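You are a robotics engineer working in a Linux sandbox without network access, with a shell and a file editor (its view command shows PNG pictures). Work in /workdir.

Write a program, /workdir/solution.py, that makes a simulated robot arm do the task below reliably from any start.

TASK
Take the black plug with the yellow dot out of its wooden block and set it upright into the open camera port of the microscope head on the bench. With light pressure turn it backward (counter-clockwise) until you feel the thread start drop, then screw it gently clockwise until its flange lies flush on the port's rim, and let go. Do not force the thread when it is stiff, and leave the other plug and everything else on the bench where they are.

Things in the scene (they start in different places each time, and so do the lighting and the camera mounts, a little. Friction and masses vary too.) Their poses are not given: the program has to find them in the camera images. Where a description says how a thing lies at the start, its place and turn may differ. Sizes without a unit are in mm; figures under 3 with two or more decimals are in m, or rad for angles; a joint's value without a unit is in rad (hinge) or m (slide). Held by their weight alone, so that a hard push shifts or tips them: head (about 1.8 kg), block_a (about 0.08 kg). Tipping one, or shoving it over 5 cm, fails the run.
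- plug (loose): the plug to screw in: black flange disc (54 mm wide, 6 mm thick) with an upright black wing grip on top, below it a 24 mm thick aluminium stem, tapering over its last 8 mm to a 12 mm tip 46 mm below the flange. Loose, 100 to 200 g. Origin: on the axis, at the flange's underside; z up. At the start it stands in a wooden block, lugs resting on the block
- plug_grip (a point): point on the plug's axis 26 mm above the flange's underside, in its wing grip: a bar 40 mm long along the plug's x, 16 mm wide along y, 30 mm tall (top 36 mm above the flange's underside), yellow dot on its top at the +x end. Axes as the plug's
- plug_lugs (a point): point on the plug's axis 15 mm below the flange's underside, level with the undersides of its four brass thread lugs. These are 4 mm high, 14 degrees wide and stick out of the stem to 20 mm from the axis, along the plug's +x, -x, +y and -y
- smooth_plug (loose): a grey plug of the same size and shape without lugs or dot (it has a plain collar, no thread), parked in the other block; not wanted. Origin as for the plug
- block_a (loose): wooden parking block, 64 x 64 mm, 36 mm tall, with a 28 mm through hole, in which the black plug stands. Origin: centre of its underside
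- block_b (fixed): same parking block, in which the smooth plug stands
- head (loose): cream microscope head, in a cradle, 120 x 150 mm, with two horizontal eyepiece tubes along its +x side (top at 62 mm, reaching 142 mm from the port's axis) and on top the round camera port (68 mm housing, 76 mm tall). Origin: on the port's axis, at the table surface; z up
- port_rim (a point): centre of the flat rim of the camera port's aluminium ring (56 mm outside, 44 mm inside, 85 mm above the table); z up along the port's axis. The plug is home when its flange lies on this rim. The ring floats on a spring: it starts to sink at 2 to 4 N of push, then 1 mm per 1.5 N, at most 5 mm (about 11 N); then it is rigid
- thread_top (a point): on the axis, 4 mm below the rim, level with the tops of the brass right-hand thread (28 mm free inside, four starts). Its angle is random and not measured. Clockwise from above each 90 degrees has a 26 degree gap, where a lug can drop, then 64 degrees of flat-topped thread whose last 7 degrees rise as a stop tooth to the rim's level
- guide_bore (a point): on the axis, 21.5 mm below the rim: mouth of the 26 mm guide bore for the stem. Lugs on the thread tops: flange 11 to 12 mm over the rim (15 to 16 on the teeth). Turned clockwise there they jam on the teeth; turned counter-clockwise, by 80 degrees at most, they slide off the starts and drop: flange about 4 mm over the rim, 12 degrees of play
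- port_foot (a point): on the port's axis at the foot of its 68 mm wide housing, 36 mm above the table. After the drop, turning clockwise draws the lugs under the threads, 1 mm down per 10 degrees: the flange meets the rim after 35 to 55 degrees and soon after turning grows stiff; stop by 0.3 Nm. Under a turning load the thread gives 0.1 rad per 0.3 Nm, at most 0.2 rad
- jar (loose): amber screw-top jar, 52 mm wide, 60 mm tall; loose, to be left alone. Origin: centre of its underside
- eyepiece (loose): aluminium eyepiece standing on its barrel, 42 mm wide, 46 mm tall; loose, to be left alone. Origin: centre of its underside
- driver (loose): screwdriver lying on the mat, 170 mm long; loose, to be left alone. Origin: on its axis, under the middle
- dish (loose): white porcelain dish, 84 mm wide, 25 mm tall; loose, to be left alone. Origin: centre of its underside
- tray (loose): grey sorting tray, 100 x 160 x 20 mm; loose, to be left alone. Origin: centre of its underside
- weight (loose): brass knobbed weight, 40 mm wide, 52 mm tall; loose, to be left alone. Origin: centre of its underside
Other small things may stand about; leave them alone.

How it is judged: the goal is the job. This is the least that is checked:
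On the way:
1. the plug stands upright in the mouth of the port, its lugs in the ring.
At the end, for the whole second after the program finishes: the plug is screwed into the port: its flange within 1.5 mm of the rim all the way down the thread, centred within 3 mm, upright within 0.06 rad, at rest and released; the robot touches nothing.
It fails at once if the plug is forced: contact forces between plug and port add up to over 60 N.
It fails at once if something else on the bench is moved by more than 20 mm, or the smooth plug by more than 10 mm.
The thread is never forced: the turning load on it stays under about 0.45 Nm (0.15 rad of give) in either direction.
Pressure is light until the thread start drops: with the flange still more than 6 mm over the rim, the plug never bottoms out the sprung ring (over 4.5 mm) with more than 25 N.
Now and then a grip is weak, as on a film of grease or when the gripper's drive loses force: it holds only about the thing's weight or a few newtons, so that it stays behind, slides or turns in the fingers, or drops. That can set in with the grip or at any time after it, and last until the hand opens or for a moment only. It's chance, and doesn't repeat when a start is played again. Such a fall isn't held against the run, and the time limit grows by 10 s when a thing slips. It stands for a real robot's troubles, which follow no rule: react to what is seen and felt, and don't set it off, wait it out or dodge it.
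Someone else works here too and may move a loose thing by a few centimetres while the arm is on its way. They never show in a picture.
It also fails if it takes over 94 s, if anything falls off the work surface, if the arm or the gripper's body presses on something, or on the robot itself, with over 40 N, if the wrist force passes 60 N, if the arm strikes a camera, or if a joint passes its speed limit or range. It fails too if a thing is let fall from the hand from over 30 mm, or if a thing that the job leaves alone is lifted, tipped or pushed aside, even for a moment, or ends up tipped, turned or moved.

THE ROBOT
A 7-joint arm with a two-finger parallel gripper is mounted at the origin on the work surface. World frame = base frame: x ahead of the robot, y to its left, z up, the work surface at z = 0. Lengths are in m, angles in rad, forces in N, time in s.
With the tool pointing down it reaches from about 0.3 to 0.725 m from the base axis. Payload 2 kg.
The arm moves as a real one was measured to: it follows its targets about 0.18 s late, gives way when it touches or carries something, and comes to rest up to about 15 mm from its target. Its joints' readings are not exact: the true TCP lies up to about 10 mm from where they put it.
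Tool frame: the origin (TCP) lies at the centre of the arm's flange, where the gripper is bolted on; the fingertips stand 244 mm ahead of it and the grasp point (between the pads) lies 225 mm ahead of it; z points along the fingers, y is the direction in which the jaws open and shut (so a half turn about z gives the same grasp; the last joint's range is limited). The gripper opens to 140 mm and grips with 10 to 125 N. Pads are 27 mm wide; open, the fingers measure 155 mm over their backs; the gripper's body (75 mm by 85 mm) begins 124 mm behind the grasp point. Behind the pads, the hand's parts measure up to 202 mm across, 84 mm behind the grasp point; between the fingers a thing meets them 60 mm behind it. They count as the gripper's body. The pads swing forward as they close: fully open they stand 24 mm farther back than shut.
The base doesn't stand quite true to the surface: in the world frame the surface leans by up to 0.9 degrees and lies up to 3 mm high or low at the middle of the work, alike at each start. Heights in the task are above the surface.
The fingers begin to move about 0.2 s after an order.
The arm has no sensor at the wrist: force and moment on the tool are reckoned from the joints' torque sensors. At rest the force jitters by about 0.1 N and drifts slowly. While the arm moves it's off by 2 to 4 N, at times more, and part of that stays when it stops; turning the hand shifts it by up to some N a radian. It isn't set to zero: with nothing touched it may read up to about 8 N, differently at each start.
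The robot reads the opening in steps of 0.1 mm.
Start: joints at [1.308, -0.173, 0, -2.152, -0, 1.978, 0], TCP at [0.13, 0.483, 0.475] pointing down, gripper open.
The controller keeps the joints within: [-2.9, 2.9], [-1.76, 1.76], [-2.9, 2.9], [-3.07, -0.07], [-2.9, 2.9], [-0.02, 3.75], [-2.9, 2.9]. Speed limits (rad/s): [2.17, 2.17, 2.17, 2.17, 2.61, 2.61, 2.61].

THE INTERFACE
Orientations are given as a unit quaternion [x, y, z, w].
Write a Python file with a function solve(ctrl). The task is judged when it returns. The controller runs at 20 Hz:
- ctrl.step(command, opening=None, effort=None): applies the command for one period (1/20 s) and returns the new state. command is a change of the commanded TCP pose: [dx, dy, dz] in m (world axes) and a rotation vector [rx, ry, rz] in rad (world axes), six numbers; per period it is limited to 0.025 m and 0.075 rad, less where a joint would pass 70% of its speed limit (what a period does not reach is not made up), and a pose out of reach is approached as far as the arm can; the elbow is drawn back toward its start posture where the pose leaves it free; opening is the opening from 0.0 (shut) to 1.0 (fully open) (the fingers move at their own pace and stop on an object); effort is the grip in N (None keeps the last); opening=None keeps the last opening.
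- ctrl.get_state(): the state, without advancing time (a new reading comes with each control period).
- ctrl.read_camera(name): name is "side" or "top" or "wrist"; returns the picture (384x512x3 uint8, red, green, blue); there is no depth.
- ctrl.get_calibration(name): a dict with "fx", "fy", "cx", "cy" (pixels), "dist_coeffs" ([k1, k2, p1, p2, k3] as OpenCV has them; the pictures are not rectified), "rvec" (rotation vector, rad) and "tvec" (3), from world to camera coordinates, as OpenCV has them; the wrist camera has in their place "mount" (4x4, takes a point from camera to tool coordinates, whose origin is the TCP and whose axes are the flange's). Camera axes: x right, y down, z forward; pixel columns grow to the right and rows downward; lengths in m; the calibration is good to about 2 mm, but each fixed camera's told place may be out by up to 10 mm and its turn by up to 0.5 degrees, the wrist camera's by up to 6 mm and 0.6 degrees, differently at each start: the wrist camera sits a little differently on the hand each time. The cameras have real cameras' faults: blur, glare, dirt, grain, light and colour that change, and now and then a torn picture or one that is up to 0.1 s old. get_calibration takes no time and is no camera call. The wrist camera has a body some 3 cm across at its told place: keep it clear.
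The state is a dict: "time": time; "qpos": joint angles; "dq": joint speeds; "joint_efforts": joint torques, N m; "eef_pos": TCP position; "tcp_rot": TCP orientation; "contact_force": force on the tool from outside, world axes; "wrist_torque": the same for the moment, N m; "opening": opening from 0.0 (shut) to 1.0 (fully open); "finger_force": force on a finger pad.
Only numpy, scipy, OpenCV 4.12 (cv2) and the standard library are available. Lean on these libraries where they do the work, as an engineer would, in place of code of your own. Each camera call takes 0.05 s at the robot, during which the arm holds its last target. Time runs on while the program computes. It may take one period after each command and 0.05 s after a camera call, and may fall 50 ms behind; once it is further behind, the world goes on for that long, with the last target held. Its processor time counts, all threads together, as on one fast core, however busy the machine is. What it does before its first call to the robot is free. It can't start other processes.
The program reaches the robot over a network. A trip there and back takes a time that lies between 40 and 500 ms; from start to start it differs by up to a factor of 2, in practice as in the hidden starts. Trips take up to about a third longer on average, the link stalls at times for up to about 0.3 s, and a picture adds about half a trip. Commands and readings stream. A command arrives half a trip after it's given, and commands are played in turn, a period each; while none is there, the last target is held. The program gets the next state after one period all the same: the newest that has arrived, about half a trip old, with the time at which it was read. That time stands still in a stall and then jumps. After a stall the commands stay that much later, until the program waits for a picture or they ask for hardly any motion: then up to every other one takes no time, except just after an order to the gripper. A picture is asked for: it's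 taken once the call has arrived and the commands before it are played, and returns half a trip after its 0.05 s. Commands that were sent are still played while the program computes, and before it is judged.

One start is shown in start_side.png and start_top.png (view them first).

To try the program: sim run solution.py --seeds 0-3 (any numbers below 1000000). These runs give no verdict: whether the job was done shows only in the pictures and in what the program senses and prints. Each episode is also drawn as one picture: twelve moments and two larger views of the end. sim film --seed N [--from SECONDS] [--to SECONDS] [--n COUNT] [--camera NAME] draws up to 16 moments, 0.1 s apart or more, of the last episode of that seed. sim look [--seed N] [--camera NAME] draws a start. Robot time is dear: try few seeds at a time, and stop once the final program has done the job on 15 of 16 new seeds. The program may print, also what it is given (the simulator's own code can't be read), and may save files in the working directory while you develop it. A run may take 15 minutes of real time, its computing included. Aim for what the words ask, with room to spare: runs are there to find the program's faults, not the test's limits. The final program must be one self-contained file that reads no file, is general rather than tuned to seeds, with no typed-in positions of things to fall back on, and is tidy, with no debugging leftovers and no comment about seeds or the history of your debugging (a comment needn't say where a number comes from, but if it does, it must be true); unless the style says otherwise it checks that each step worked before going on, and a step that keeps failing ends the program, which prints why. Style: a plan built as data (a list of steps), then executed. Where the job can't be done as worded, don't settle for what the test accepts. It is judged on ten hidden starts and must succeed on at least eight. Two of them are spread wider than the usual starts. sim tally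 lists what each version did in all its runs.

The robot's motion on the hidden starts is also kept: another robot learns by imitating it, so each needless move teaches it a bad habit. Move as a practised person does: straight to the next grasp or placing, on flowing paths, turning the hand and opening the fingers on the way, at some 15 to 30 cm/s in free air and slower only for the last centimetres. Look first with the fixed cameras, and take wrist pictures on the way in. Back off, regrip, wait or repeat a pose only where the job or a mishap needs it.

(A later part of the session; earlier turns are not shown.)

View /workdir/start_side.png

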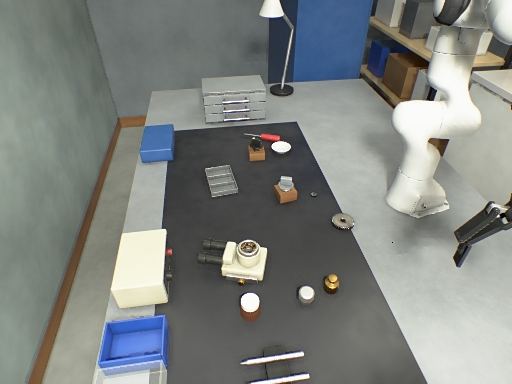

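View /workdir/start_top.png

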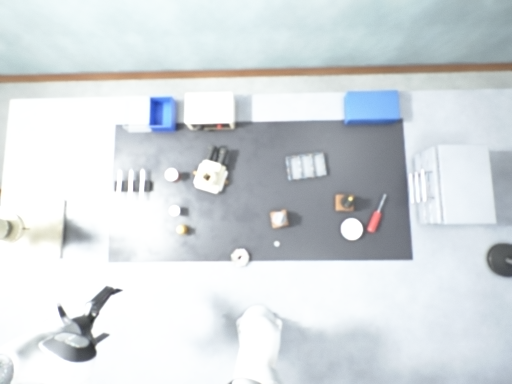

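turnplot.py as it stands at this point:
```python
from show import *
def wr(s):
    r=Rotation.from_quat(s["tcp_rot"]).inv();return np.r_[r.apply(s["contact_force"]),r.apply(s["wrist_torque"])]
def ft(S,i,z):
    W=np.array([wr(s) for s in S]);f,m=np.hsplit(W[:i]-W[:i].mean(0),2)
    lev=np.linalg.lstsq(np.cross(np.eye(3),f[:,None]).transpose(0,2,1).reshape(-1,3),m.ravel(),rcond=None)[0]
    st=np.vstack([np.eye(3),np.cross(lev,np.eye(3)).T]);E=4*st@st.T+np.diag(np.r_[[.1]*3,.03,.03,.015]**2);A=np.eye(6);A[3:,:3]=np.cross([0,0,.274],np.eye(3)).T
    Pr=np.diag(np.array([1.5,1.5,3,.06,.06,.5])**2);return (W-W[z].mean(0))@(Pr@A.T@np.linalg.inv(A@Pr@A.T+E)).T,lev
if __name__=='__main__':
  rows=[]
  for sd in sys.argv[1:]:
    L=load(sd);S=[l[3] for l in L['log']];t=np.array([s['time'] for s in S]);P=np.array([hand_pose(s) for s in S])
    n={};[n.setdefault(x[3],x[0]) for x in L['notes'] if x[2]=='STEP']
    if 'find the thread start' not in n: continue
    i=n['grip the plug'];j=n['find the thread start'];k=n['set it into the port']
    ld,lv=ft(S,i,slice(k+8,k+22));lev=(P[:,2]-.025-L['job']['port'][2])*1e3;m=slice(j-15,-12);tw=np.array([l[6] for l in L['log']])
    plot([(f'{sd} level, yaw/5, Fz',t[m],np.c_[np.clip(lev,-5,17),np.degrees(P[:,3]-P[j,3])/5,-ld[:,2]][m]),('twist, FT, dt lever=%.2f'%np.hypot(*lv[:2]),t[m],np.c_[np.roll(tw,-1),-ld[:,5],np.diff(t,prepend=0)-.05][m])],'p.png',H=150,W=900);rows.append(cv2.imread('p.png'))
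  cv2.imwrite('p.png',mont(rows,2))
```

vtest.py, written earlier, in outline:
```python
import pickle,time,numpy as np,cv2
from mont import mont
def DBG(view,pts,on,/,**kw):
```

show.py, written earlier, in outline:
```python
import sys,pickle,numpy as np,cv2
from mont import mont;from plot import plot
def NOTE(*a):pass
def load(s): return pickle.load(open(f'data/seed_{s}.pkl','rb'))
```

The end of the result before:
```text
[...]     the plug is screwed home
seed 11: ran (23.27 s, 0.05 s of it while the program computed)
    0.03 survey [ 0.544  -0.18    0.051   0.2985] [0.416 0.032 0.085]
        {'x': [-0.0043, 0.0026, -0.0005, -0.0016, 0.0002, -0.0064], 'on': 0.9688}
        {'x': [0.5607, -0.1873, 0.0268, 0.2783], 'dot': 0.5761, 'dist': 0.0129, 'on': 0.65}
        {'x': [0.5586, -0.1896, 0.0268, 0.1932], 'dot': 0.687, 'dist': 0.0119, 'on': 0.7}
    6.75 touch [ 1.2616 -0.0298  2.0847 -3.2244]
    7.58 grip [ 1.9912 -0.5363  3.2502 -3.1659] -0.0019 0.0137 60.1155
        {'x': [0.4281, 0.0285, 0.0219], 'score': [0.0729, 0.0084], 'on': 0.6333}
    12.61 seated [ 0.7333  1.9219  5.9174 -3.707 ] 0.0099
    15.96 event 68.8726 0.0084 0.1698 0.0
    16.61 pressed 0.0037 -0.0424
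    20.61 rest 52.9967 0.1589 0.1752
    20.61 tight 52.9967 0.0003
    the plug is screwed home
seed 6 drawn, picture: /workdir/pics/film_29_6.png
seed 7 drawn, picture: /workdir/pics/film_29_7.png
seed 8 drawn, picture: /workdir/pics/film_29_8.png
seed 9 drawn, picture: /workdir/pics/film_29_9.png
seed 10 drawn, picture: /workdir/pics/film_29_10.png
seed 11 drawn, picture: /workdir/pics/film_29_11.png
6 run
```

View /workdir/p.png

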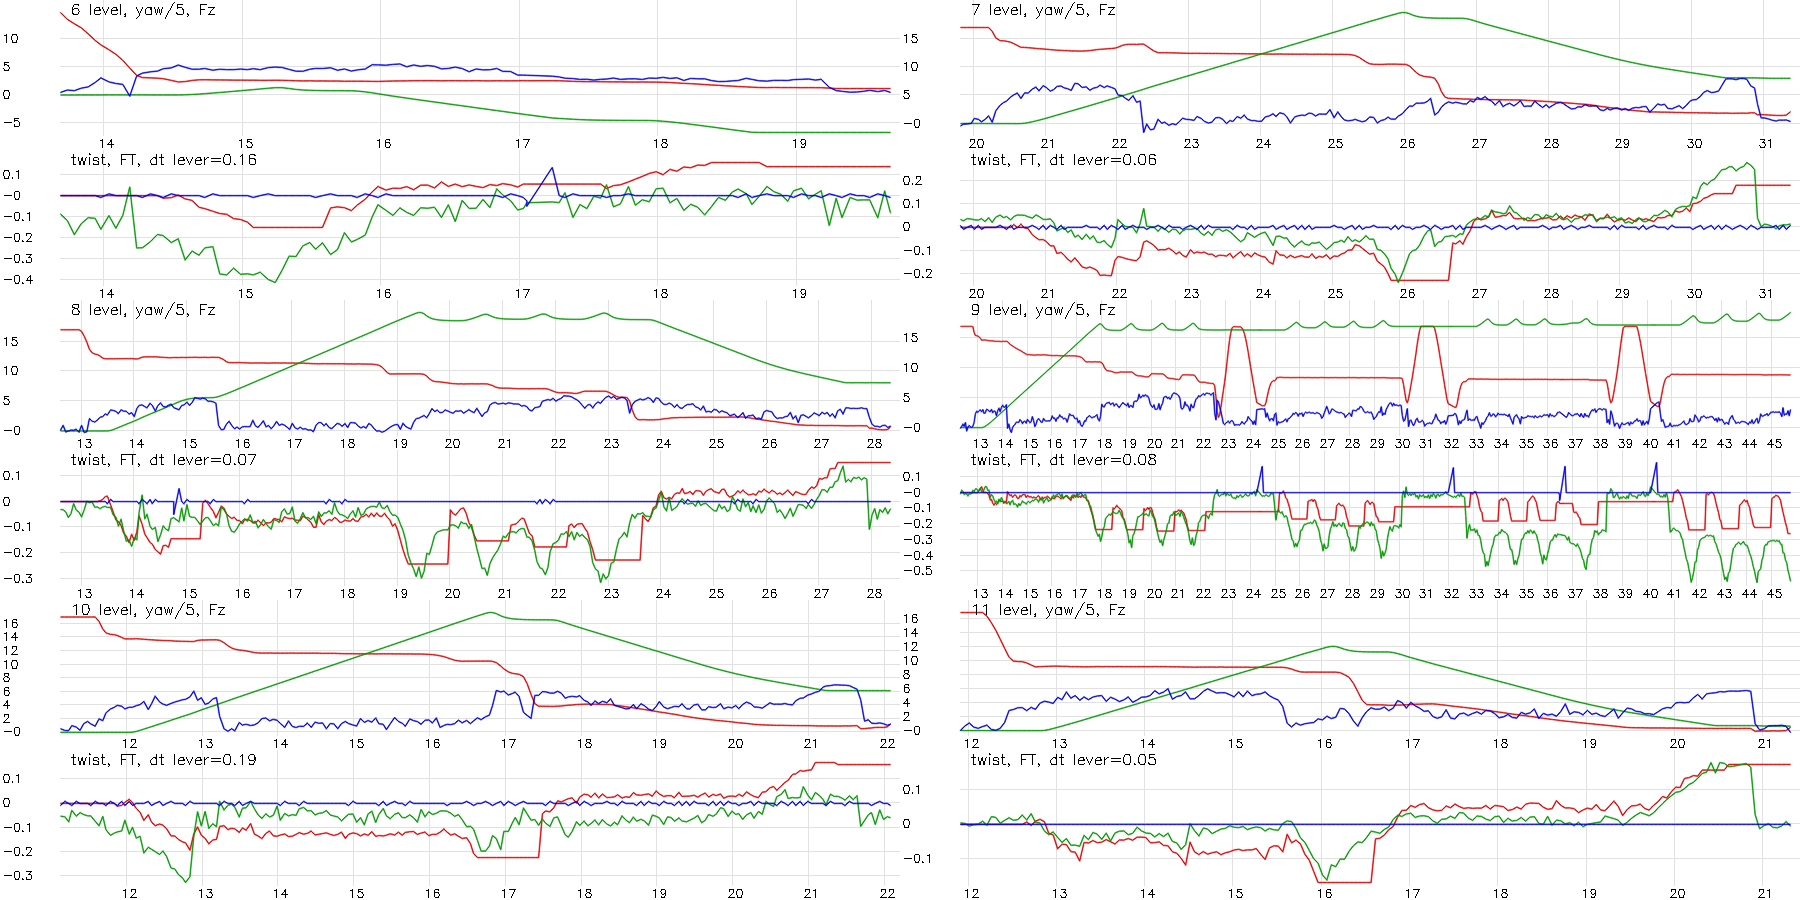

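```bash
cd /workdir; cat > wr.py <<'E'
from turnplot import *
M=[4.970684,.646926,3.228604,3.587895,1.225946,1.666555,.735522]
C=[(.003875,.002081,-.04762),(-.003141,-.02872,.003495),(.027518,.039252,-.066502),(-.05317,.104419,.027454),(-.011953,.041065,-.038437),(.060149,-.014117,-.010517),(.010517,-.004252,.061597)]
def grav(q,mh=1.1):
    T=np.eye(4);Z=[];O=[];cs=[]
    for (a,d,al),th,c0 in zip(LINKS,q,C):
        al=np.radians(al);c,s,ca,sa=np.cos(th),np.sin(th),np.cos(al),np.sin(al)
        T=T@np.array([[c,-s,0,a],[s*ca,c*ca,-sa,-d*sa],[s*sa,c*sa,ca,d*ca],[0,0,0,1]]);Z.append(T[:3,2]);O.append(T[:3,3]);cs.append(T[:3,:3]@c0+T[:3,3])
    cs.append(T[:3,3]+.17*T[:3,2]);m=M+[mh]
    return np.array([sum(Z[j]@np.cross(cs[k]-O[j],[0,0,9.81*m[k]]) for k in range(j,8)) for j in range(7)])
PP=[]
for sd in sys.argv[1:]:
    L=load(sd);S=[l[3] for l in L['log']];n={x[3]:x[0] for x in L['notes'] if x[2]=='STEP'};k=n['set it into the port'];j=n['find the thread start']
    ld,lv=ft(S,n['grip the plug'],slice(k+8,k+22));I=range(j-24,min(len(S)-5,j+260));R=Rotation.from_quat([S[a]['tcp_rot'] for a in I]);W=[[],[]]
    for a in I:
        s=S[a];J=jacobian(s['qpos']);K=JOINT_STIFFNESS+J.T@TOOL_STIFFNESS@J;D=JOINT_DAMPING+J.T@TOOL_DAMPING@J;Ji=np.linalg.pinv(J)
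        l=L['log'][a-3];e=np.r_[l[1]-s['eef_pos'],(Rotation.from_quat(l[2])*Rotation.from_quat(s['tcp_rot']).inv()).as_rotvec()]
        sp=K@Ji@e-D@s['dq']-s['joint_efforts']-J.T@np.r_[s['contact_force'],s['wrist_torque']];nv=(np.eye(7)-Ji@J)[:,2]
        for g in(0,1): W[g].append(-np.linalg.solve(np.c_[J.T,JOINT_STIFFNESS@nv],sp+g*grav(s['qpos']))[:6])
    t=np.array(I)*.05
    plot([(f'{sd} FT lever %.2f'%np.hypot(*lv[:2]),t,R.apply(ld[I,:3]).clip(-8,9))]+[('defl grav=%d'%g,t,(np.array(W[g])-np.mean(W[g][:4],0))[:,:3].clip(-8,9)) for g in(0,1)],'p.png',H=170,W=900);PP.append(cv2.imread('p.png'))
cv2.imwrite('p.png',mont(PP,2))
E
python3 wr.py 7 8 11 6 10 9
cat > bias.py <<'E'
from vtest import *
import sys,vtest as V
from show import load
for sd in sys.argv[1:]:
    L=load(sd);J=L['job'];c=L['cal']['wrist'];W=[p for p in L['pics'] if p[1]=='wrist'];N=L['notes']
    k=[x[0] for x in N if x[2]=='touch'][0];i=[i for i,p in enumerate(W) if p[0]==k][0];out=[]
    s=W[i][2];z=hand_pose(s)[2]-GRIP_HEIGHT+.0007
    for p in W[i-1:i+1]:
        s=p[2];mv=.09*jacobian(s['qpos'])@s['dq'];T=tool(s);T[:3,3]-=mv[:3];v=View(p[3],c,T@J['mount']);gap=s['opening']*.14;tip=fingertip_reach(gap)
        for side in(-1,1):
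            for half,ys,zs in((0.0145,(-0.001,0.009),(0,0.07)),(0.012,(0,0.045),(0.06,0.12))): v.hide(np.array([(x,side*(gap/2+y),tip-zz) for x in(-half,half) for y in ys for zz in zs])@T[:3,:3].T+T[:3,3])
        r,g,b=v.colours();ol=lambda x:round_outline(np.r_[x[:2],z],x[2],0,.006,v.eye)
        x,on=fit_outline(v,r-b,ol,np.r_[hand_pose(W[i][2])[:2],.0267],[.01,.01,.0003],(6,3,2));V.print=lambda *a:None;DBG(v,ol(x)[0],on);out.append(x)
    d=(out[1]-out[0])[:2]*1e3;y=hand_pose(s)[3];Rz=np.array([[np.cos(y),np.sin(y)],[-np.sin(y),np.cos(y)]])
    S=[l[3] for l in L['log']];e=[x[0] for x in N if x[2]=='tight'];e=e[0] if e else len(S)-30
    st=np.mean([q['eef_pos']+Rotation.from_quat(q['tcp_rot']).apply([J['offset'],0,.275]) for q in S[e-40:e]],0)
    print(sd,'yaw %.2f'%y,'drift world',d.round(1),'hand',(Rz@d).round(1),'plug-hand',(Rz@(out[1][:2]-hand_pose(s)[:2])*1e3).round(1),'port err',((st-J['port'])[:2]*1e3).round(1),'port yaw %.2f'%hand_pose(W[-1][2])[3],J['port'].round(2))
cv2.imwrite('m.png',mont(OUT,6))
E
python3 bias.py 6 7 8 9 10 11
```

View /workdir/p.png

View /workdir/m.png

```text
Traceback (most recent call last):
  File "/workdir/bias.py", line 7, in <module>
    s=W[i][2];z=hand_pose(s)[2]-GRIP_HEIGHT+.0007
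                                ^^^^^^^^^^^
NameError: name 'GRIP_HEIGHT' is not defined. Did you mean: 'RIM_HEIGHT'?
```

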